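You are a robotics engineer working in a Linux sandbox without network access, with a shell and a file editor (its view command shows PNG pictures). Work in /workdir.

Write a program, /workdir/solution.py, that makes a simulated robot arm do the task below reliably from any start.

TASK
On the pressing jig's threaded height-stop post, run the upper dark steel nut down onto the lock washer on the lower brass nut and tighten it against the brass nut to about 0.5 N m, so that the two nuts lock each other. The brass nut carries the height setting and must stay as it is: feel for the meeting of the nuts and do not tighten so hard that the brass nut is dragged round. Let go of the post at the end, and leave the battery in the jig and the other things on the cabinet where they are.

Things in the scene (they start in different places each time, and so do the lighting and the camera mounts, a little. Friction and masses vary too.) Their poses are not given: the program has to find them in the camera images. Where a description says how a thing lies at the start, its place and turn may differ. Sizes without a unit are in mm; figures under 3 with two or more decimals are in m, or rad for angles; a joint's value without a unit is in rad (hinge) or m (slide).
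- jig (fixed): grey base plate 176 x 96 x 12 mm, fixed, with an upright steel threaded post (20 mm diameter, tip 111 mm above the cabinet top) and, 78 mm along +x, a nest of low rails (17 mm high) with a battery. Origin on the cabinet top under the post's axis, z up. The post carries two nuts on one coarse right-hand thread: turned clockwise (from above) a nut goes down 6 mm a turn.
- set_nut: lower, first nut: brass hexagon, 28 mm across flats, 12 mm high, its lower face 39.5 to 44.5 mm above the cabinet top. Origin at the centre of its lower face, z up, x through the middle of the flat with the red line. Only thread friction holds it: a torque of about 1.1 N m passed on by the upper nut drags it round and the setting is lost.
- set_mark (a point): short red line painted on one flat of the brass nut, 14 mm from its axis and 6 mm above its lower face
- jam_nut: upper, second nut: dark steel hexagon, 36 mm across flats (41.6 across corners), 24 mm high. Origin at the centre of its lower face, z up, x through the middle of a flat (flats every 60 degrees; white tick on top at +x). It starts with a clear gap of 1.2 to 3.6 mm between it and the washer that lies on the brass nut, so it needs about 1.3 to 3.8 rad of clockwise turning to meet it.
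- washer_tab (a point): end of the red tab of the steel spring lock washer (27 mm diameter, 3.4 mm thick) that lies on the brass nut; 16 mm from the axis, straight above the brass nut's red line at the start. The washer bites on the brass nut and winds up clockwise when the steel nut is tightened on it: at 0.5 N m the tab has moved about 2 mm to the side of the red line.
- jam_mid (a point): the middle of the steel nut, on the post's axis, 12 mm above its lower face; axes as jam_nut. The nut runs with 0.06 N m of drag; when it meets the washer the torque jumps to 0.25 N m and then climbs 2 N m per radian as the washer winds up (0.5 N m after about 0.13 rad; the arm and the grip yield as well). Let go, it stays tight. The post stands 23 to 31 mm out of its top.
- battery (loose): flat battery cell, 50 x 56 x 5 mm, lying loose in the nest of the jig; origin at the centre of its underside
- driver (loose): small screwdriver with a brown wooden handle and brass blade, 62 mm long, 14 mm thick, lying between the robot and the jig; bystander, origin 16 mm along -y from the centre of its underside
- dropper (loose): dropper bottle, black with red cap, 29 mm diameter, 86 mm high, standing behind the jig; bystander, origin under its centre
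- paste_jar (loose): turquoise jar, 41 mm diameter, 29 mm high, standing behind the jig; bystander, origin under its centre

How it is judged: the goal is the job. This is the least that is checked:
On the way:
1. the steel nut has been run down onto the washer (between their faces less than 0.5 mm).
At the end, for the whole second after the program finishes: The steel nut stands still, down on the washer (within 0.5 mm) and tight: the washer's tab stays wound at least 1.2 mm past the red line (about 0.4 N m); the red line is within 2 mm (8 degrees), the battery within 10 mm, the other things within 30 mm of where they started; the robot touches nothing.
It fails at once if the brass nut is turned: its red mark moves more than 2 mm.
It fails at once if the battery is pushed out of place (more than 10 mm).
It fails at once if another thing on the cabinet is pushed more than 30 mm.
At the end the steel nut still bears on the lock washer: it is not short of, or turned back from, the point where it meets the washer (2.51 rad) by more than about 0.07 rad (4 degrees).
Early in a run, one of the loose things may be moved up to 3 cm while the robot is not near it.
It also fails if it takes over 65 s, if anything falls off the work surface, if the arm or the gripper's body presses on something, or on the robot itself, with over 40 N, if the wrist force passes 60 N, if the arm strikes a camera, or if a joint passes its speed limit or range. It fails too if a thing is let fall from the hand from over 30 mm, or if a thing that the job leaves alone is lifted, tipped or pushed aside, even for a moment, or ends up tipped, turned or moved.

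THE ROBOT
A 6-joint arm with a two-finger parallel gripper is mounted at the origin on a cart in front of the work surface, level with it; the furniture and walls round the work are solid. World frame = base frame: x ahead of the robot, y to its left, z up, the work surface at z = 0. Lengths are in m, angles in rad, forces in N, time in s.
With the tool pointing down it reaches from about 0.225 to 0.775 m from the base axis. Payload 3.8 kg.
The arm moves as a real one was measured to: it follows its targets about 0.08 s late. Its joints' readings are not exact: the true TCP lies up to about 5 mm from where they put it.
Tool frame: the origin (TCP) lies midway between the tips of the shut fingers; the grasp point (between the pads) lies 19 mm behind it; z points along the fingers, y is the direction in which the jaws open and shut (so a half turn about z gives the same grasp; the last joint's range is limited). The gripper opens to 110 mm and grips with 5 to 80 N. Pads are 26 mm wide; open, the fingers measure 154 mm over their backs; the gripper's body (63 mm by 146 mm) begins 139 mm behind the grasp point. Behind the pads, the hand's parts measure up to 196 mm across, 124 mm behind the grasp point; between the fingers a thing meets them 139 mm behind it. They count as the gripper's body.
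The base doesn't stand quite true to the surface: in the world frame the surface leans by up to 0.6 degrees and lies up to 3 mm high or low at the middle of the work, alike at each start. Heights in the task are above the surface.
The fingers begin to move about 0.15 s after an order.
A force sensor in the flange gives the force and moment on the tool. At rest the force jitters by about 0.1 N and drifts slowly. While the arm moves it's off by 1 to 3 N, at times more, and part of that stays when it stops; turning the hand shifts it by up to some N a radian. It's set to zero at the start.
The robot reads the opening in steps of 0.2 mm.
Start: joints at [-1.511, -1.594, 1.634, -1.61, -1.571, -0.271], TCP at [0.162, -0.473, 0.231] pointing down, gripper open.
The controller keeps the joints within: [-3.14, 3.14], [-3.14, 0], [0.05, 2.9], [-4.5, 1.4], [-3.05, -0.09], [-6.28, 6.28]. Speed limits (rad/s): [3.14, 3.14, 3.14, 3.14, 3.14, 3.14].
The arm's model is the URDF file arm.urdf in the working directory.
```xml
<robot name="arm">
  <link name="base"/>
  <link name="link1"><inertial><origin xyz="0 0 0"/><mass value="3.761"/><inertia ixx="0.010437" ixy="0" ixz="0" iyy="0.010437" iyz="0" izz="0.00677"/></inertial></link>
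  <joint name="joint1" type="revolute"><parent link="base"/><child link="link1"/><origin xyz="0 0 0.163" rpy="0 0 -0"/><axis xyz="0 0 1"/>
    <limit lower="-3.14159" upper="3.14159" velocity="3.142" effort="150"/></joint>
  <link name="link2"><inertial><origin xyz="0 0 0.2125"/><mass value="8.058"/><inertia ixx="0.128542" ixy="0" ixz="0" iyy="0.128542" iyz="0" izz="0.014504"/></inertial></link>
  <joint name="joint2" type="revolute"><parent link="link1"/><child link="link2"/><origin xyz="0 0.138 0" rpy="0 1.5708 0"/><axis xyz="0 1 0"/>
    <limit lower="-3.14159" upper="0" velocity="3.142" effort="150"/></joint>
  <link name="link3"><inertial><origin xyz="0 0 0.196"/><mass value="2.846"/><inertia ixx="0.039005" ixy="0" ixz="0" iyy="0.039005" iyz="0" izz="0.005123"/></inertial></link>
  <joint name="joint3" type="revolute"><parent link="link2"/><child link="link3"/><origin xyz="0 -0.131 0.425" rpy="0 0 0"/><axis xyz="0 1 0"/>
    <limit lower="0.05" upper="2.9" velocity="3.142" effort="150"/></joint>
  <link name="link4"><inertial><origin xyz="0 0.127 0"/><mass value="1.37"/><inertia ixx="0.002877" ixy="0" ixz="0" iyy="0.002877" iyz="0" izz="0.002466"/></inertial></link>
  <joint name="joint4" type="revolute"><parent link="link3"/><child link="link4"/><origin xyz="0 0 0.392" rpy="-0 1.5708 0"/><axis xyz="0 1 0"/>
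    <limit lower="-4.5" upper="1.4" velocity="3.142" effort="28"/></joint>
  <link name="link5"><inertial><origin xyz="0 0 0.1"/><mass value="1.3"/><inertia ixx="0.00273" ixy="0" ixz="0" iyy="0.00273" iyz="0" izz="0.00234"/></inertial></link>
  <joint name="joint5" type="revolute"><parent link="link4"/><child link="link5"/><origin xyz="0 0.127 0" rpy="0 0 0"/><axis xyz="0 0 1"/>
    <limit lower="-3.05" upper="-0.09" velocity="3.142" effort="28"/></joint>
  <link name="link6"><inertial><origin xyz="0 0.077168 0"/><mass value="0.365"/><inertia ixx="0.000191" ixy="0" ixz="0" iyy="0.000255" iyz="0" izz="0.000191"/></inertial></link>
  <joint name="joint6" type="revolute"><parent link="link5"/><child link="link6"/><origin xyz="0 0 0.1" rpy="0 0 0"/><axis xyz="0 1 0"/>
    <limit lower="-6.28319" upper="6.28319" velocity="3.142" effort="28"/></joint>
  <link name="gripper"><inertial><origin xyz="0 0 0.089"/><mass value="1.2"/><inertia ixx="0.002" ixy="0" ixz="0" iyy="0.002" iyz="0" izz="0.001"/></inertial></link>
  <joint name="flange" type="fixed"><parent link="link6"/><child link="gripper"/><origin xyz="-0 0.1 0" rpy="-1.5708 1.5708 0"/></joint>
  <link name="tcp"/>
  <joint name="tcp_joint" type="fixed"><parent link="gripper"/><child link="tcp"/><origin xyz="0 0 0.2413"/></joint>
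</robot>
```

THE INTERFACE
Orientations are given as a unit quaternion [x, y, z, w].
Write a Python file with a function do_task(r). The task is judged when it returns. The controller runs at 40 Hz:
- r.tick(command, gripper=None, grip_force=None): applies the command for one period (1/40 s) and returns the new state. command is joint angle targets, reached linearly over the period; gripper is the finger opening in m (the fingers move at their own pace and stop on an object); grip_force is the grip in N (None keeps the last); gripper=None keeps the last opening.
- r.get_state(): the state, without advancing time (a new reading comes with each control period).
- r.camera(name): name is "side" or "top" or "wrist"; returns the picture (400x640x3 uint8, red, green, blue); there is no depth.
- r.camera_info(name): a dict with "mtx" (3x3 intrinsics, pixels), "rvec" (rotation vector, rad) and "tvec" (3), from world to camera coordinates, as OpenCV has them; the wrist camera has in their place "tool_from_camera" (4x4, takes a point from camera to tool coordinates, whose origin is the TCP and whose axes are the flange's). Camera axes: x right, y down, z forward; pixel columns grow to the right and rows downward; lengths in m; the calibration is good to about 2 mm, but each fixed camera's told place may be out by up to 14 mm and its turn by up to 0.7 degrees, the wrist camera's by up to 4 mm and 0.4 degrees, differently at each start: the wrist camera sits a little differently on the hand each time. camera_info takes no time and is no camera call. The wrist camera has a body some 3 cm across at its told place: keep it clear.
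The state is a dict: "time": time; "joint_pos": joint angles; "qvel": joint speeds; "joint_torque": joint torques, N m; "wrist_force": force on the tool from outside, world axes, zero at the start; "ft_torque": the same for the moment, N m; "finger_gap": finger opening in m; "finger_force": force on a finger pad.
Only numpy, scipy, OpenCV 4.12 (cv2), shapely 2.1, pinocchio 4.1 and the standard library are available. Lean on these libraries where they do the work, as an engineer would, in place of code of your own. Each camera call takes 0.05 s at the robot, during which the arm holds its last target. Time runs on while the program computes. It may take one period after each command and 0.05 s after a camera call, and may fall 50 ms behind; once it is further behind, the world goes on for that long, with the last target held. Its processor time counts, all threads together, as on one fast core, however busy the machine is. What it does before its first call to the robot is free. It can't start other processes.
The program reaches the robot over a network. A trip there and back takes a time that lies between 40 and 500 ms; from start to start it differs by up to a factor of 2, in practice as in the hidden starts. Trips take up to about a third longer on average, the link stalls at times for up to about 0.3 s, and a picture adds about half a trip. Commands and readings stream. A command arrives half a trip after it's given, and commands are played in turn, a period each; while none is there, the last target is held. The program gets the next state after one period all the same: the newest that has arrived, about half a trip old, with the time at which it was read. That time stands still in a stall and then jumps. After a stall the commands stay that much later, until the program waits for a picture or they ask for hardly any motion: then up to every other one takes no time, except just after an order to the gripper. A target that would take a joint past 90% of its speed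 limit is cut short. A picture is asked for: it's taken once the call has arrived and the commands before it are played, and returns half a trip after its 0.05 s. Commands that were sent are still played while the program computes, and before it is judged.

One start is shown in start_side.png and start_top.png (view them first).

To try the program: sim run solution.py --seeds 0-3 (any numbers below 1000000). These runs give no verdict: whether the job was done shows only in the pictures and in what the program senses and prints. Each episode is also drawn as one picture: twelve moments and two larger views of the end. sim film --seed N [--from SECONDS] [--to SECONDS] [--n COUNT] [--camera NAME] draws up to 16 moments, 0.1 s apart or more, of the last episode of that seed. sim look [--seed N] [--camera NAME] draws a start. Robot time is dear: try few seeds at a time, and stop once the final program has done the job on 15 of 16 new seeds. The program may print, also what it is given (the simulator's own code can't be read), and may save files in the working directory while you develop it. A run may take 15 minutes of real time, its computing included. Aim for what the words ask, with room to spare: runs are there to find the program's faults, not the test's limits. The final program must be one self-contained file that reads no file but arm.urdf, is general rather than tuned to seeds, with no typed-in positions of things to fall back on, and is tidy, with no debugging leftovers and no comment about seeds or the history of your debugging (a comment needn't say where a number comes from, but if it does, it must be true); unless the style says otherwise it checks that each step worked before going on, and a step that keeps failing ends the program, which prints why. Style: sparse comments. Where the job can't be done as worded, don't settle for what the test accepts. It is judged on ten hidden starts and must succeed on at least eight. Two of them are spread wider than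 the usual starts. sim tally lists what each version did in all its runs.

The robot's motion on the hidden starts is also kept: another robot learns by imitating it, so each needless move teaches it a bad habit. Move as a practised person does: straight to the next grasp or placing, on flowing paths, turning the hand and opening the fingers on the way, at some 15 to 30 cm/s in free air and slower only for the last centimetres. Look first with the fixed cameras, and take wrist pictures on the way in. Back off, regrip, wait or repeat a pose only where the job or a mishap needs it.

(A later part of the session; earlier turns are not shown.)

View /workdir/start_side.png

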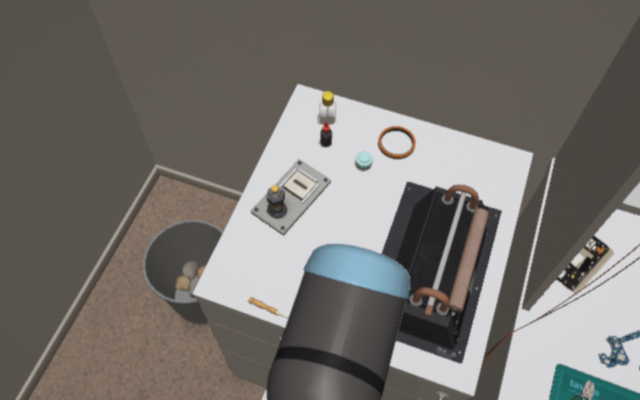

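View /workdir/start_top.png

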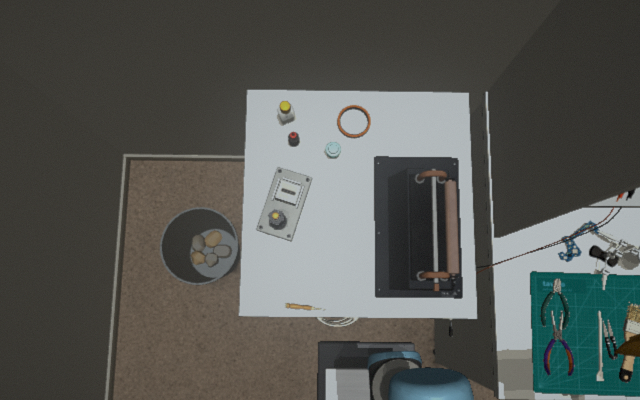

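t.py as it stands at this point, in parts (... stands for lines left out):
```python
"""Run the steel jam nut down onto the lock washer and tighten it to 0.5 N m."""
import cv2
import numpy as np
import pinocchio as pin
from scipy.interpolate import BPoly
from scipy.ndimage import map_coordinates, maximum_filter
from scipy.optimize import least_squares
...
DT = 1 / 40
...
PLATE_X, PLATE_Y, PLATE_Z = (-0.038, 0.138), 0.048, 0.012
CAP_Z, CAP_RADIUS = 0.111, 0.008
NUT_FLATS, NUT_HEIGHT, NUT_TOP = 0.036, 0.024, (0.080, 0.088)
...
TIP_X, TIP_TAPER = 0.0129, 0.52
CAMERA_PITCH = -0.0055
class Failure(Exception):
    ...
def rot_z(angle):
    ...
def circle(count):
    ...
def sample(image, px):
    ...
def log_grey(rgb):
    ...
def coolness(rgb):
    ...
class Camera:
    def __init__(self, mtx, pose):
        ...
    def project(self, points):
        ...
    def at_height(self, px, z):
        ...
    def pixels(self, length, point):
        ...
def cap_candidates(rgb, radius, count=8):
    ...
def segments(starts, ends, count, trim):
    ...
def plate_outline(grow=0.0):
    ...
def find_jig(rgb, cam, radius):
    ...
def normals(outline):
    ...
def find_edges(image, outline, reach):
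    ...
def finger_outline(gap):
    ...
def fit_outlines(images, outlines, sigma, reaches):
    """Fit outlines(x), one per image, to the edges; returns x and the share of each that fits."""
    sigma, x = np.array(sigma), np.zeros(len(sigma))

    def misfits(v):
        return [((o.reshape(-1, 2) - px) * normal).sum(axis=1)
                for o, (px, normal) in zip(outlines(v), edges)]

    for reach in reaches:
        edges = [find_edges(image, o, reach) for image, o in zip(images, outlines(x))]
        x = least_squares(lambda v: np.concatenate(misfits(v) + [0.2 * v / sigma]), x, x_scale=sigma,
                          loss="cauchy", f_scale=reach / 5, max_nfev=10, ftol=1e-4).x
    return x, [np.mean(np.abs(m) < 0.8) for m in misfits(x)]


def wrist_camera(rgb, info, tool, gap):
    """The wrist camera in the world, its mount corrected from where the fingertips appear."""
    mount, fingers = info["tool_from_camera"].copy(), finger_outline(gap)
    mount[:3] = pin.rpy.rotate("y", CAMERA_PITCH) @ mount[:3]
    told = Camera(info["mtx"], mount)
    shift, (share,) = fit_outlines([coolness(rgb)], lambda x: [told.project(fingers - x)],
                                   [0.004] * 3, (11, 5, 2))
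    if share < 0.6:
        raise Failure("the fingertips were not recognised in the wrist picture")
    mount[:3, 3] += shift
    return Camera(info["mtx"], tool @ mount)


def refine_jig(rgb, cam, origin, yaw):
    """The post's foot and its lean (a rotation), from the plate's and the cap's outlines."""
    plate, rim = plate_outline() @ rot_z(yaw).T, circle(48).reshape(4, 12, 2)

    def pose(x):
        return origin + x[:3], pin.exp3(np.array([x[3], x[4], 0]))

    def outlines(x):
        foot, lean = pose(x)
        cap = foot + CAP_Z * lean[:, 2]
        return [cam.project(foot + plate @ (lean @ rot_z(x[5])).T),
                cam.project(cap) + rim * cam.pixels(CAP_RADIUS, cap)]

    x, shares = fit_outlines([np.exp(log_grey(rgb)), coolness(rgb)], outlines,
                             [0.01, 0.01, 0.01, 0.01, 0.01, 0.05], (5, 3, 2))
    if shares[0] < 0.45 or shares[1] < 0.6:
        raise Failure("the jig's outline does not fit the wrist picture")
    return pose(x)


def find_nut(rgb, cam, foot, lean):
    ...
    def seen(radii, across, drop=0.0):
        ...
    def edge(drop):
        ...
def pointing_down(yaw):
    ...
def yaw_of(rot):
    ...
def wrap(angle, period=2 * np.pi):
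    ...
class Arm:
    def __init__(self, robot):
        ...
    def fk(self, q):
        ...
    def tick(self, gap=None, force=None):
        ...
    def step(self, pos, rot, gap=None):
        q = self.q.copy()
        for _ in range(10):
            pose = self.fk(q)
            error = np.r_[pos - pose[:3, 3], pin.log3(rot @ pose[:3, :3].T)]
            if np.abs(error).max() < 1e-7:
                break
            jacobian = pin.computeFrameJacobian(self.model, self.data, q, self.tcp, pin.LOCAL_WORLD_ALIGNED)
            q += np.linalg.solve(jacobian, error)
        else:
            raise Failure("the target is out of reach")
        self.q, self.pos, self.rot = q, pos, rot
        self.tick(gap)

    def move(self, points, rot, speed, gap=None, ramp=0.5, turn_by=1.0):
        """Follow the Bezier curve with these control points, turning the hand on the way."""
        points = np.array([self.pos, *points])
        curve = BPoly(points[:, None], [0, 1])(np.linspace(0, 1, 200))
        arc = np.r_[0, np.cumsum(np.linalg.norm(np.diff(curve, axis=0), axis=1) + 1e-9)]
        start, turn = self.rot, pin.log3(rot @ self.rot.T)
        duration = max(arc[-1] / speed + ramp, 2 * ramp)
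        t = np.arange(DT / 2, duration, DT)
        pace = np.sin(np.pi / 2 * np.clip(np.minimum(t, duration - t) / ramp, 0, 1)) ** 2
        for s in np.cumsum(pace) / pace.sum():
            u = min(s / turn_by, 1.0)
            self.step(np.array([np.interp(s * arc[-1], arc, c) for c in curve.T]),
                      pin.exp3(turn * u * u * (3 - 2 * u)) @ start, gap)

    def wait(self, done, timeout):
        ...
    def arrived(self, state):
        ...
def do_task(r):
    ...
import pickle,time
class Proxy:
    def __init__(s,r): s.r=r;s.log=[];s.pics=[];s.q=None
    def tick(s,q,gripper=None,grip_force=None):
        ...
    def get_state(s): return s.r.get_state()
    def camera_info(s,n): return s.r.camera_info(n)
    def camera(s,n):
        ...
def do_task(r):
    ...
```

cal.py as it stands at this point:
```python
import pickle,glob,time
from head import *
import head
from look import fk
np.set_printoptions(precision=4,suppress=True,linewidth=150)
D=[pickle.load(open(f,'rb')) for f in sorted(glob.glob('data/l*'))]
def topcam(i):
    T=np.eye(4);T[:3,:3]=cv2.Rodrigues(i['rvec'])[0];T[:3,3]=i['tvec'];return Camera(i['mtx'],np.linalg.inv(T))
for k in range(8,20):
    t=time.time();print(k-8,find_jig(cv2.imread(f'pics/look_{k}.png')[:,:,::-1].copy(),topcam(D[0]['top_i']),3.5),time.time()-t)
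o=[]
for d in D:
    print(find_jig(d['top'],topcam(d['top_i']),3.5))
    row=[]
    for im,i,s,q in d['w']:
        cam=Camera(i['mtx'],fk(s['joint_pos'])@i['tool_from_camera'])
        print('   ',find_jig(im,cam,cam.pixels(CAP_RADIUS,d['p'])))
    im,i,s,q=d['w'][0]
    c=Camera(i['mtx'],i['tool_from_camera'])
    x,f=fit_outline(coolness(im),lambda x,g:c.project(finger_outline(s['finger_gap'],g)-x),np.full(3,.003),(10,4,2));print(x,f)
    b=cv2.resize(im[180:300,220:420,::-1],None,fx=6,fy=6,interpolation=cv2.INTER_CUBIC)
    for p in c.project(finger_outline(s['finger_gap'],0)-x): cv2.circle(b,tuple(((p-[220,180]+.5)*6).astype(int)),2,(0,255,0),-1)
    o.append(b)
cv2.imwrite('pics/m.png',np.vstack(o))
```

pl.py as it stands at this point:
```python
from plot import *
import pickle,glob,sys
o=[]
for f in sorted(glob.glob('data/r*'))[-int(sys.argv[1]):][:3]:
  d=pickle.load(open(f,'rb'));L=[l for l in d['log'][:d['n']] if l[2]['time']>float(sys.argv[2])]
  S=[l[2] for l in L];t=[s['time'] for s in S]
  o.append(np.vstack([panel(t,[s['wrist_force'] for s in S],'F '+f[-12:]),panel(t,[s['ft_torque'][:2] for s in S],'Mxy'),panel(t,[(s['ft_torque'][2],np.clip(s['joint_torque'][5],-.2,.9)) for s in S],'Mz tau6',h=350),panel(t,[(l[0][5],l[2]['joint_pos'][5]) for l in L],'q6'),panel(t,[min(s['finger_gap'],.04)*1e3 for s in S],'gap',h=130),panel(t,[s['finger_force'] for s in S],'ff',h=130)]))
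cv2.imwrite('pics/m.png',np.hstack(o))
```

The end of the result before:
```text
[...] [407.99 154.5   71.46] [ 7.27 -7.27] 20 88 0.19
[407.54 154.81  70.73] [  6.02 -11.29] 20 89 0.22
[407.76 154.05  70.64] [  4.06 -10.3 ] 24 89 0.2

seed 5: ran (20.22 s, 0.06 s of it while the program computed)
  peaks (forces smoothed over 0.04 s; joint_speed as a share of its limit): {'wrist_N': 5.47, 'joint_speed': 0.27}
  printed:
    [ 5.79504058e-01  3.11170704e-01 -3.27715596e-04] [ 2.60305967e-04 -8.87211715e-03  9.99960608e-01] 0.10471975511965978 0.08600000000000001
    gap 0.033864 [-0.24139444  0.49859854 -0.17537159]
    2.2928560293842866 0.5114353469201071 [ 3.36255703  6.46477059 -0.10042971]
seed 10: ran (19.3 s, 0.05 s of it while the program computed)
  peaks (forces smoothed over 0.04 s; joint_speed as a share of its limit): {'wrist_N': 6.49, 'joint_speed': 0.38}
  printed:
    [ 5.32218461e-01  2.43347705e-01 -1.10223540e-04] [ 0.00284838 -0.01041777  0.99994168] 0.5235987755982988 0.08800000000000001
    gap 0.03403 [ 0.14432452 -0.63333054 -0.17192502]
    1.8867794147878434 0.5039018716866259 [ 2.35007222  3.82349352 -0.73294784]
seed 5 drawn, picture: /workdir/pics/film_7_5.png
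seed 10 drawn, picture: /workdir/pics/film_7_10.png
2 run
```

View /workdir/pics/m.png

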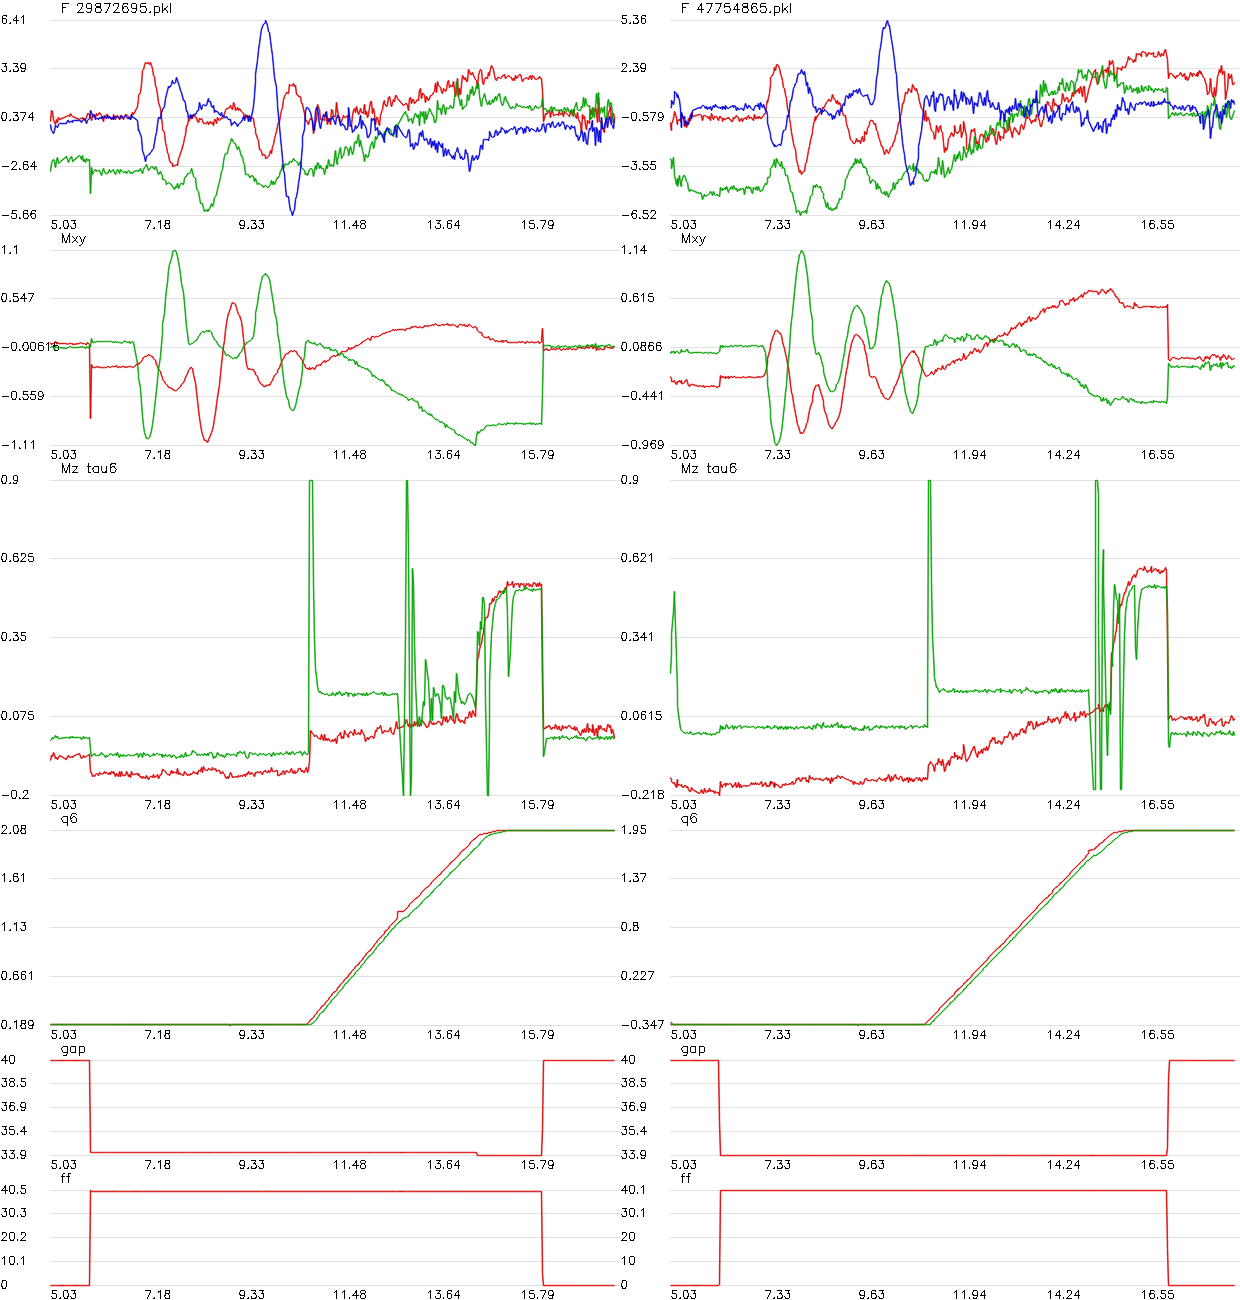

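```bash
cd /workdir; cat > solution.py <<'E'
"""Run the steel jam nut down onto the lock washer and tighten it to 0.5 N m."""
from collections import deque

import cv2
import numpy as np
import pinocchio as pin
from scipy.interpolate import BPoly
from scipy.ndimage import map_coordinates, maximum_filter
from scipy.optimize import least_squares

cv2.setNumThreads(1)
DT = 1 / 40
ATTEMPTS = 3

# The jig, in its own frame.
PLATE_X, PLATE_Y, PLATE_Z = (-0.038, 0.138), 0.048, 0.012
CAP_Z, CAP_RADIUS = 0.111, 0.008
NUT_FLATS, NUT_HEIGHT, NUT_TOP = 0.036, 0.024, (0.080, 0.088)
LEAD_PER_RAD = 0.006 / (2 * np.pi)
DRAG, MEETING_TORQUE, WASHER_RATE, TARGET_TORQUE = 0.06, 0.25, 2.0, 0.5

# The hand.
TIP_HALF_WIDTH, TIP_TAPER = 0.0129, 0.52
CAMERA_PITCH = -0.0055  # correction to the told mount, fitted to views with the hand turned
LOOK_GAP, CLEAR_GAP, SHUT_GAP, GRIP_FORCE = 0.085, 0.056, 0.02, 40.0
LOOK_HEIGHT, GRIP_DEPTH = 0.15, 0.021
SWING_VIA = np.array([0.26, -0.25, 0.31])  # draws the swing inside the shelf and over the press


class Failure(Exception):
    pass


def rot_z(angle):
    return pin.rpy.rotate("z", float(angle))


def pointing_down(yaw):
    return rot_z(yaw) @ np.diag([1.0, -1.0, -1.0])


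def bearing(vector):
    return np.arctan2(vector[1], vector[0])


def circle(count):
    angles = np.arange(count) * 2 * np.pi / count
    return np.c_[np.cos(angles), np.sin(angles)]


def segments(starts, ends, count, trim):
    u = np.linspace(trim, 1 - trim, count)[:, None]
    return np.array([(1 - u) * a + u * b for a, b in zip(starts, ends)])


def plate_outline(grow=0.0):
    x0, x1, y = PLATE_X[0] - grow, PLATE_X[1] + grow, PLATE_Y + grow
    corners = np.array([[x0, y, PLATE_Z], [x1, y, PLATE_Z], [x1, -y, PLATE_Z], [x0, -y, PLATE_Z]])
    return segments(corners, np.roll(corners, -1, axis=0), 24, 0.07)


def finger_outline(gap):
    """The back, tip and pad edges of both fingertips, in the tool frame."""
    x, y, z = TIP_HALF_WIDTH, gap / 2, -0.035
    chain = np.array([[-x, y - TIP_TAPER * z, z], [-x, y, 0], [x, y, 0], [x, y, z]])
    one = segments(chain[:-1], chain[1:], 12, 0.12)
    return np.r_[one, one[:, ::-1] * [1, -1, 1]]


class Camera:
    def __init__(self, mtx, pose):
        self.mtx, self.rot, self.pos = mtx, pose[:3, :3], pose[:3, 3]

    def project(self, points):
        u = (points - self.pos) @ self.rot @ self.mtx.T
        return u[..., :2] / u[..., 2:]

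    def at_height(self, px, z):
        ray = self.rot @ np.linalg.solve(self.mtx, [*px, 1.0])
        return self.pos + ray * (z - self.pos[2]) / ray[2]

    def pixels(self, length, point):
        return self.mtx[0, 0] * length / ((point - self.pos) @ self.rot[:, 2])


class Picture:
    def __init__(self, rgb):
        rgb = rgb.astype(np.float32)
        self.grey = cv2.GaussianBlur(cv2.cvtColor(rgb, cv2.COLOR_RGB2GRAY), (0, 0), 0.6)
        self.log_grey = np.log(self.grey + 10)
        # Negative on the orange post cap and fingers, positive on grey and white, lit or shaded.
        self.coolness = cv2.GaussianBlur(rgb[..., 2] - 0.6 * rgb[..., 0], (0, 0), 0.7)


def sample(image, px):
    return map_coordinates(image, [px[..., 1], px[..., 0]], order=1, mode="nearest")


def find_edges(image, outline, reach):
    """The steepest outward rise near each pixel of a clockwise outline, and the normal there."""
    tangent = np.gradient(outline, axis=-2).reshape(-1, 2)
    normal = tangent[:, ::-1] * [1, -1] / np.linalg.norm(tangent, axis=1, keepdims=True)
    px = outline.reshape(-1, 2)
    steps = np.arange(-reach - 1, reach + 1.01, 0.25)
    profile = sample(image, px[:, None] + steps[:, None] * normal[:, None])
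    slope = profile[:, 6:] - profile[:, :-6]
    near = np.abs(np.arange(slope.shape[1]) - slope.argmax(axis=1)[:, None]) <= 6
    weight = np.clip(slope - 0.5 * slope.max(axis=1, keepdims=True), 1e-9, None) * near
    offset = weight @ steps[3:-3] / weight.sum(axis=1)
    return px + offset[:, None] * normal, normal


def fit_outlines(images, outlines, sigma, reaches):
    """Fit outlines(x), one per image, to the edges; returns x and the share of each that fits."""
    sigma, x = np.array(sigma), np.zeros(len(sigma))

    def misfits(v):
        return [((outline.reshape(-1, 2) - px) * normal).sum(axis=1)
                for outline, (px, normal) in zip(outlines(v), edges)]

    for reach in reaches:
        edges = [find_edges(image, outline, reach) for image, outline in zip(images, outlines(x))]
        x = least_squares(lambda v: np.concatenate(misfits(v) + [0.2 * v / sigma]), x, x_scale=sigma,
                          loss="cauchy", f_scale=reach / 5, max_nfev=10, ftol=1e-4).x
    return x, [np.mean(np.abs(m) < 0.8) for m in misfits(x)]


def orange_spots(picture, radius):
    """Pixels of round orange spots of the given radius, clearest first."""
    core = cv2.GaussianBlur(picture.coolness, (0, 0), 0.35 * radius)
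    ring = np.round(circle(12) * (1.3 * radius + 1.5)).astype(int)
    score = np.min([np.roll(picture.coolness, shift, (0, 1)) for shift in ring], axis=0) - core
    rows, cols = np.nonzero((score == maximum_filter(score, 7)) & (score > 8) & (core < 10))
    return np.c_[cols, rows][np.argsort(-score[rows, cols])]


def find_jig(picture, cam):
    """The post's foot and the plate's yaw: the orange cap that has the dark plate under it."""
    yaws = np.radians(np.arange(-180, 180, 1.5))
    turns = np.array([rot_z(yaw).T for yaw in yaws])
    inner, outer = (plate_outline(grow).reshape(-1, 3) @ turns for grow in (-0.004, 0.005))
    radius = cam.pixels(CAP_RADIUS, cam.at_height(cam.mtx[:2, 2], CAP_Z))
    feet = [cam.at_height(px, CAP_Z) * [1, 1, 0] for px in orange_spots(picture, radius)]
    feet = [foot for foot in feet if foot[0] > 0.2 and np.linalg.norm(foot) < 0.78]
    best, found = 0.5, None
    for foot in feet[:8]:
        step = (sample(picture.log_grey, cam.project(foot + outer))
                - sample(picture.log_grey, cam.project(foot + inner)))
        score = np.clip(step / 0.15, 0, 1).mean(axis=1)
        if score.max() > best:
            best = score.max()
            found = foot, np.angle(np.exp(1j * yaws[score > best - 0.03]).sum())
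    if found is None:
        raise Failure("the jig is not in the picture")
    return found


def refine_jig(picture, cam, foot, yaw):
    """The post's foot and its lean (a rotation), from the outlines of the plate and the cap."""
    plate, rim = plate_outline(), circle(48).reshape(4, 12, 2)

    def pose(x):
        return foot + x[:3], pin.exp3(np.array([x[3], x[4], 0]))

    def outlines(x):
        origin, lean = pose(x)
        cap = origin + CAP_Z * lean[:, 2]
        return [cam.project(origin + plate @ (lean @ rot_z(yaw + x[5])).T),
                cam.project(cap) + rim * cam.pixels(CAP_RADIUS, cap)]

    x, shares = fit_outlines([picture.grey, picture.coolness], outlines, [0.01] * 5 + [0.05], (5, 3, 2))
    if shares[0] < 0.45 or shares[1] < 0.6 or abs(x[2]) > 0.015 or np.linalg.norm(x[3:5]) > 0.045:
        raise Failure("the jig's outline does not fit the wrist picture")
    return pose(x)


def find_nut(picture, cam, foot, lean):
    """The direction of one flat of the steel nut and the height of its top, from edges and tick."""
    angles = np.radians(np.arange(0, 360, 2))
    tops = np.linspace(*NUT_TOP, 9)
    turns = np.array([(lean @ rot_z(angle)).T for angle in angles])
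    centres = foot + tops[:, None, None, None] * lean[:, 2]

    def seen(radial, across, drop=0.0):
        points = np.stack(np.broadcast_arrays(radial, across, -drop), axis=-1) @ turns
        return sample(picture.log_grey, cam.project(centres + points))

    def edge(drop):
        along = np.linspace(-0.009, 0.009, 13)
        step = seen(NUT_FLATS / 2 + 0.0008, along, drop) - seen(NUT_FLATS / 2 - 0.0008, along, drop)
        return np.sqrt(np.abs(np.clip(step, -0.3, 0.3).mean(axis=-1)))

    facing = np.cos(angles - bearing(cam.pos - foot)) > 0.4
    edges = edge(0.0) + 0.5 * facing * edge(NUT_HEIGHT)
    radii = np.linspace(0.0125, 0.016, 5)
    tick = (seen(radii, 0.0) - np.maximum(seen(radii, 0.002), seen(radii, -0.002))).mean(axis=-1)
    by_flat = (len(tops), 6, -1)
    score = edges.reshape(by_flat).sum(axis=1) + 2 * np.clip(tick, 0, 0.4).reshape(by_flat).max(axis=1)
    i, j = np.unravel_index(score.argmax(), score.shape)
    return angles[j], tops[i]


def wrist_camera(picture, info, tool, gap):
    """The wrist camera in the world, its mount corrected from where the fingertips appear."""
    mount, fingers = np.array(info["tool_from_camera"]), finger_outline(gap)
    mount[:3] = pin.rpy.rotate("y", CAMERA_PITCH) @ mount[:3]
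    told = Camera(info["mtx"], mount)
    shift, (share,) = fit_outlines([picture.coolness], lambda x: [told.project(fingers - x)],
                                   [0.004] * 3, (11, 5, 2))
    if share < 0.6:
        raise Failure("the fingertips were not recognised in the wrist picture")
    mount[:3, 3] += shift
    return Camera(info["mtx"], tool @ mount)


class Arm:
    def __init__(self, robot):
        self.robot = robot
        self.model = pin.buildModelFromUrdf("arm.urdf")
        self.data, self.tcp = self.model.createData(), self.model.getFrameId("tcp")
        self.state = robot.get_state()
        self.readings = deque([self.state], maxlen=8)
        self.q = np.array(self.state["joint_pos"])
        start = self.fk(self.q)
        self.pos, self.rot = start[:3, 3], start[:3, :3]

    def fk(self, q):
        pin.framesForwardKinematics(self.model, self.data, np.asarray(q))
        return self.data.oMf[self.tcp].homogeneous.copy()

    def recent(self, key, count=3):
        return np.median([state[key] for state in list(self.readings)[-count:]], axis=0)

    def tick(self, gap=None):
        self.state = self.robot.tick(self.q, gap, None if gap is None else GRIP_FORCE)
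        if self.state["time"] > self.readings[-1]["time"]:
            self.readings.append(self.state)

    def step(self, pos, rot, gap=None):
        q = self.q.copy()
        for _ in range(10):
            pose = self.fk(q)
            error = np.r_[pos - pose[:3, 3], pin.log3(rot @ pose[:3, :3].T)]
            if np.abs(error).max() < 1e-7:
                break
            jacobian = pin.computeFrameJacobian(self.model, self.data, q, self.tcp, pin.LOCAL_WORLD_ALIGNED)
            q += np.linalg.solve(jacobian, error)
        else:
            raise Failure("the target is out of reach")
        self.q, self.pos, self.rot = q, pos, rot
        self.tick(gap)

    def move(self, points, rot, speed, ramp, gap=None, turn_by=1.0, max_force=np.inf):
        """Follow the Bezier curve with these control points, turning the hand on the way."""
        curve = BPoly(np.array([self.pos, *points])[:, None], [0, 1])(np.linspace(0, 1, 200))
        arc = np.r_[0, np.cumsum(np.linalg.norm(np.diff(curve, axis=0), axis=1) + 1e-9)]
        start, turn = self.rot, pin.log3(rot @ self.rot.T)
        duration = ramp + max(arc[-1] / speed, np.linalg.norm(turn) / turn_by, ramp)
        t = np.arange(DT / 2, duration, DT)
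        pace = np.sin(np.pi / 2 * np.clip(np.minimum(t, duration - t) / ramp, 0, 1)) ** 2
        rest_force = self.recent("wrist_force")
        for s in np.cumsum(pace) / pace.sum():
            u = min(s / turn_by, 1.0)
            pos = np.array([np.interp(s * arc[-1], arc, axis) for axis in curve.T])
            self.step(pos, pin.exp3(turn * u * u * (3 - 2 * u)) @ start, gap)
            gap = None
            if np.linalg.norm(self.recent("wrist_force") - rest_force) > max_force:
                raise Failure("the hand ran into something")

    def wait(self, done, complaint, timeout=3.0):
        for _ in range(int(timeout / DT)):
            if done():
                return
            self.tick()
        raise Failure(complaint)

    def at_rest(self):
        return np.abs(self.recent("qvel", 5)).max() < 0.005 and abs(self.state["joint_pos"][5] - self.q[5]) < 0.002


def locate_post(robot):
    for name in ("top", "side", "top"):
        info = robot.camera_info(name)
        view = pin.SE3(cv2.Rodrigues(info["rvec"])[0], np.ravel(info["tvec"]))
        try:
            return find_jig(Picture(robot.camera(name)), Camera(info["mtx"], view.inverse().homogeneous))[0]
        except Failure as why:
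            print(f"{name} camera: {why}")
    raise Failure("the fixed cameras do not show the jig")


def swing_to(arm, foot):
    yaw = bearing(arm.rot[:, 0]) + bearing(foot) - bearing(arm.pos)
    arm.move([SWING_VIA, foot + [-0.09, -0.04, 0.34], foot + [0, 0, LOOK_HEIGHT]], pointing_down(yaw),
             speed=0.28, ramp=0.55, gap=LOOK_GAP)


def measure_nut(arm, expected):
    for _ in range(3):
        arm.tick()
    picture = Picture(arm.robot.camera("wrist"))
    state = arm.robot.get_state()
    cam = wrist_camera(picture, arm.robot.camera_info("wrist"), arm.fk(arm.q), state["finger_gap"])
    foot, lean = refine_jig(picture, cam, *find_jig(picture, cam))
    if np.linalg.norm(foot - expected) > 0.06:
        raise Failure("the cameras disagree on where the post is")
    return (foot, lean, *find_nut(picture, cam, foot, lean))


def grip_nut(arm, foot, lean, flat, top):
    """Come down over the post and shut on the nearest pair of flats; returns the unloaded wrench."""
    axis, yaw = lean[:, 2], bearing(arm.rot[:, 0])
    yaw += (flat + np.pi / 2 - yaw + np.pi / 6) % (np.pi / 3) - np.pi / 6
    arm.move([foot + 0.135 * axis, foot + 0.12 * axis, foot + (top - GRIP_DEPTH) * axis],
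             lean @ pointing_down(yaw), speed=0.15, ramp=0.45, turn_by=0.75, gap=CLEAR_GAP + 0.008, max_force=20)
    arm.tick(SHUT_GAP)
    force, moment = arm.recent("wrist_force", 5), arm.recent("ft_torque", 5)[2]
    arm.wait(lambda: arm.recent("finger_force", 5) > 0.8 * GRIP_FORCE, "the fingers found nothing to grip")
    gap = arm.state["finger_gap"]
    if not NUT_FLATS - 0.005 < gap < NUT_FLATS + 0.001:
        raise Failure(f"the fingers are not on the flats (opening {gap * 1000:.1f} mm)")
    return force, moment


def tighten(arm, rest_force, bias, brisk):
    """Turn clockwise along the thread until the nut holds the target torque; returns that torque."""
    pos, rot, wrist = arm.pos, arm.rot, arm.q[5]
    angle = speed = last = 0.0
    for _ in range(int(35 / DT)):
        felt = arm.recent("joint_pos")[5] - wrist
        torque = arm.recent("ft_torque")[2] - bias
        if np.linalg.norm(arm.recent("wrist_force") - rest_force) > 30:
            raise Failure("the hand is pulling on the post")
        if arm.q[5] > 6.0:
            raise Failure("the wrist ran out of travel before the nuts met")

        if torque > TARGET_TORQUE - 0.02:
            # At rest the last joint's torque is the nut's, free of the flange sensor's drift.
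            arm.wait(arm.at_rest, "the wrist did not come to rest")
            held = arm.recent("joint_torque")[5]
            if held > TARGET_TORQUE - 0.04:
                return held
            bias, speed = arm.recent("ft_torque")[2] - held, 0.0
            continue

        # Readings come late, so the target never leads them by more than the washer can take.
        cruise = np.interp(angle, [0.7, 1.1], [1.0, 0.55]) if brisk else 0.55
        if torque < MEETING_TORQUE - 0.06:
            lead = 0.34 * cruise
            # The sensor's zero wanders as the hand turns, but far more slowly than the washer loads it.
            slew = 0.35 * abs(felt - last)
            bias += np.clip(torque - DRAG, -slew, slew)
        else:
            lead = (TARGET_TORQUE + 0.01 - max(torque, MEETING_TORQUE)) / WASHER_RATE
        last = felt
        speed = np.clip((felt + lead - angle) / 0.08, 0.0, min(cruise, speed + 3.0 * DT))
        angle += speed * DT
        arm.step(pos + rot[:, 2] * LEAD_PER_RAD * angle, rot @ rot_z(angle))
    raise Failure("the nut did not tighten in time")


def let_go(arm, foot, turn_back=0.0):
    if arm.state["finger_gap"] < CLEAR_GAP - 0.005:
        arm.tick(CLEAR_GAP)
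        arm.wait(lambda: arm.state["finger_gap"] > CLEAR_GAP - 0.005, "the fingers did not open")
    above = np.r_[arm.pos[:2], foot[2] + LOOK_HEIGHT]
    if arm.pos[2] < above[2] - 0.01:
        arm.move([above], arm.rot, speed=0.2, ramp=0.35)
    if turn_back:
        arm.move([above], arm.rot @ rot_z(-turn_back), speed=0.2, ramp=0.35, gap=LOOK_GAP)


def lock_nuts(robot):
    arm = Arm(robot)
    foot = locate_post(robot)
    swing_to(arm, foot)
    untouched = True
    for attempt in range(1, ATTEMPTS + 1):
        try:
            foot, lean, flat, top = measure_nut(arm, foot)
            brisk, untouched = untouched, False
            torque = tighten(arm, *grip_nut(arm, foot, lean, flat, top), brisk)
        except Failure as why:
            print(f"Attempt {attempt}: {why}")
            let_go(arm, foot, turn_back=np.pi / 3 if attempt < ATTEMPTS else 0.0)
        else:
            let_go(arm, foot)
            return torque
    raise Failure(f"the nut was not tightened in {ATTEMPTS} attempts")


def do_task(r):
    try:
        print(f"Nut tightened to {lock_nuts(r):.2f} N m and released.")
    except Failure as why:
        print(f"Stopped: {why}.")
E
mkdir -p tops; for s in $(seq 100 139); do f=$(sim look --seed $s --camera top | awk '{print $2}'); mv $f tops/$s.png; done
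cat > tt.py <<'E'
import pickle,glob,inspect
import solution as S
from solution import *
src=inspect.getsource(S.find_jig).replace("        if score.max() > best:","        SC.append(round(float(score.max()),2))\n        if score.max() > best:");S.SC=[];exec(src,S.__dict__)
i=pickle.load(open(sorted(glob.glob('data/g*'))[0],'rb'))['top_i']
cam=Camera(i['mtx'],pin.SE3(cv2.Rodrigues(i['rvec'])[0],i['tvec']).inverse().homogeneous);o=[]
for f in sorted(glob.glob('tops/*'))+[f'pics/look_{k}.png' for k in range(8,16)]:
    im=cv2.imread(f);S.SC.clear();p,y=S.find_jig(Picture(im[:,:,::-1]),cam);print(f,p[:2].round(3),round(y,2),S.SC)
    cv2.polylines(im,[cam.project(p+plate_outline().reshape(-1,3)@rot_z(y).T).round().astype('i4')],True,(0,0,255));o.append(im[90:310,220:420])
cv2.imwrite('pics/m.png',np.vstack([np.hstack(o[k*8:k*8+8]) for k in range(6)]))
for f in sorted(glob.glob('data/g*')):
    d=pickle.load(open(f,'rb'));i=d['side_i'];S.SC.clear()
    try: print(S.find_jig(Picture(d['side']),Camera(i['mtx'],pin.SE3(cv2.Rodrigues(i['rvec'])[0],i['tvec']).inverse().homogeneous)),S.SC)
    except Failure as e: print(e,S.SC)
# path clearance
from shapely.geometry import box,Point
for p in ([.36,.09],[.66,.09],[.66,.33],[.36,.33]):
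    foot=np.r_[p,0];c=BPoly(np.array([[.162,-.473,.231],SWING_VIA,foot+[-.09,-.04,.34],foot+[0,0,.15]])[:,None],[0,1])(np.linspace(0,1,200))
    h=box(.35,-.16,.66,-.02)
    print(p,'lowest tip within 7cm of press top',min([q[2] for q in c if h.distance(Point(q[:2]))<.07]+[9]),'wall',min(box(.47,-1,1,-.26).distance(Point(q[:2])) for q in c),'wire',min(box(.38,-.4,.5,-.22).distance(Point(q[:2])) for q in c))
E
python3 tt.py
```

View /workdir/pics/m.png

```text
tops/100.png [0.478 0.205] -0.27 [0.98, 0.34, 0.21, 0.22, 0.27, 0.24, 0.39, 0.36]
tops/101.png [0.498 0.309] 0.05 [1.0, 0.21, 0.3, 0.39, 0.22, 0.2, 0.41, 0.17]
tops/102.png [0.462 0.194] -0.13 [0.98, 0.18, 0.4, 0.41, 0.51, 0.16, 0.22]
tops/103.png [0.473 0.149] 0.22 [1.0, 0.23, 0.28, 0.43, 0.14, 0.18, 0.29, 0.29]
tops/104.png [0.502 0.264] -0.25 [1.0, 0.34, 0.6, 0.46, 0.22, 0.22, 0.53]
tops/105.png [0.464 0.269] 0.03 [1.0, 0.19, 0.28, 0.44, 0.48, 0.23, 0.63, 0.21]
tops/106.png [0.488 0.271] -0.05 [0.33, 1.0, 0.21, 0.49, 0.21, 0.18, 0.16, 0.14]
tops/107.png [0.431 0.212] 0.14 [0.96, 0.18, 0.26, 0.23, 0.24, 0.45, 0.25, 0.5]
tops/108.png [0.603 0.21 ] -0.14 [1.0, 0.26, 0.45, 0.23]
tops/109.png [0.51  0.307] -0.13 [1.0, 0.12, 0.12, 0.47, 0.17, 0.4, 0.17]
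tops/110.png [0.553 0.319] -0.08 [0.21, 0.89, 0.32, 0.48, 0.19, 0.27, 0.34]
tops/111.png [0.404 0.236] 0.09 [0.12, 1.0, 0.44, 0.57, 0.26, 0.31, 0.65, 0.39]
tops/112.png [0.427 0.233] -0.31 [0.25, 1.0, 0.38, 0.46, 0.3, 0.22, 0.33, 0.42]
tops/113.png [0.488 0.175] 0.05 [1.0, 0.16, 0.4, 0.15, 0.26, 0.16]
tops/114.png [0.469 0.215] 0.12 [1.0, 0.18, 0.28, 0.29, 0.45, 0.14, 0.6, 0.22]
tops/115.png [0.424 0.212] 0.18 [0.14, 1.0, 0.45, 0.21, 0.24, 0.26, 0.47, 0.18]
tops/116.png [0.429 0.222] 0.26 [1.0, 0.14, 0.19, 0.42, 0.28, 0.2]
tops/117.png [0.589 0.265] -0.12 [1.0, 0.29, 0.4, 0.33, 0.42, 0.3, 0.24, 0.59]
tops/118.png [0.542 0.174] -0.2 [1.0, 0.3, 0.31, 0.43, 0.39, 0.43, 0.31, 0.59]
tops/119.png [0.422 0.175] -0.18 [1.0, 0.15, 0.45, 0.22, 0.2, 0.56, 0.34]
tops/120.png [0.486 0.243] 0.12 [1.0, 0.27, 0.2, 0.28, 0.45, 0.29, 0.25, 0.18]
tops/121.png [0.443 0.201] 0.08 [0.97, 0.31, 0.28, 0.42, 0.23, 0.15]
tops/122.png [0.596 0.191] -0.13 [1.0, 0.27, 0.37, 0.6]
tops/123.png [0.603 0.193] -0.24 [0.99, 0.46, 0.29, 0.25, 0.45, 0.13, 0.36]
tops/124.png [0.545 0.205] 0.14 [1.0, 0.25, 0.4, 0.45, 0.27, 0.19, 0.24, 0.29]
tops/125.png [0.512 0.274] -0.22 [1.0, 0.16, 0.38, 0.24, 0.46]
tops/126.png [0.514 0.231] 0.31 [1.0, 0.42, 0.29, 0.19, 0.46, 0.57, 0.26]
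tops/127.png [0.516 0.245] 0.22 [1.0, 0.21, 0.41, 0.41, 0.23, 0.5, 0.15]
tops/128.png [0.443 0.177] -0.04 [1.0, 0.17, 0.43, 0.27, 0.15, 0.51]
tops/129.png [0.448 0.271] 0.24 [1.0, 0.23, 0.43, 0.3, 0.2, 0.38]
tops/130.png [0.413 0.28 ] -0.01 [1.0, 0.33, 0.42, 0.16, 0.34]
tops/131.png [0.533 0.271] -0.24 [1.0, 0.28, 0.28, 0.15, 0.42, 0.19, 0.47]
tops/132.png [0.439 0.245] 0.24 [0.32, 0.97, 0.27, 0.41, 0.36, 0.5, 0.18, 0.35]
tops/133.png [0.598 0.31 ] 0.08 [1.0, 0.24, 0.28, 0.45, 0.19, 0.44, 0.15, 0.23]
tops/134.png [0.512 0.21 ] 0.17 [1.0, 0.2, 0.41, 0.44, 0.16, 0.2, 0.18, 0.24]
tops/135.png [0.45  0.165] 0.25 [1.0, 0.28, 0.45, 0.35, 0.52, 0.29, 0.26, 0.3]
tops/136.png [0.455 0.229] -0.09 [1.0, 0.29, 0.18, 0.34, 0.19, 0.16, 0.61]
tops/137.png [0.511 0.158] 0.09 [1.0, 0.39, 0.26, 0.2, 0.49, 0.61]
tops/138.png [0.581 0.177] 0.27 [1.0, 0.27, 0.29, 0.39, 0.38, 0.2]
tops/139.png [0.342 0.321] -0.3 [1.0, 0.15, 0.44, 0.26, 0.12, 0.45, 0.21, 0.33]
pics/look_8.png [0.593 0.21 ] -0.3 [1.0, 0.21, 0.45, 0.17, 0.51, 0.58, 0.28, 0.31]
pics/look_9.png [0.438 0.175] 0.3 [1.0, 0.29, 0.42, 0.28, 0.31, 0.55, 0.28]
pics/look_10.png [0.557 0.226] -0.26 [1.0, 0.39, 0.47, 0.26, 0.26, 0.23, 0.3, 0.25]
pics/look_11.png [0.507 0.224] 0.05 [1.0, 0.18, 0.39, 0.27, 0.38, 0.27, 0.24, 0.38]
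pics/look_12.png [0.495 0.245] -0.21 [0.9, 0.24, 0.44, 0.61, 0.16, 0.38, 0.22]
pics/look_13.png [0.589 0.324] -0.13 [1.0, 0.19, 0.14, 0.18, 0.24, 0.17, 0.44, 0.47]
pics/look_14.png [0.509 0.151] -0.09 [1.0, 0.15, 0.29, 0.25, 0.36, 0.24]
pics/look_15.png [0.598 0.296] -0.12 [0.98, 0.14, 0.43, 0.12, 0.28]
(array([0.56869639, 0.2137647 , 0.        ]), np.float64(-0.2879793265790644)) [1.0, 0.38, 0.42, 0.56, 0.34, 0.31, 0.29, 0.32]
(array([0.4018451 , 0.14311173, 0.        ]), np.float64(0.2748893571891069)) [0.75, 0.24, 0.43, 0.53, 0.33, 0.33, 0.5, 0.3]
[0.36, 0.09] lowest tip within 7cm of press top 0.23596882191315657 wall 0.23204968506624105 wire 0.13525092539415826
[0.66, 0.09] lowest tip within 7cm of press top 0.22897360644793624 wall 0.1336671844652432 wire 0.03951428869582257
[0.66, 0.33] lowest tip within 7cm of press top 0.28491055844866614 wall 0.17728635197071832 wire 0.07916659105211427
[0.36, 0.33] lowest tip within 7cm of press top 9 wall 0.24431069677579367 wire 0.14874196483979737
```

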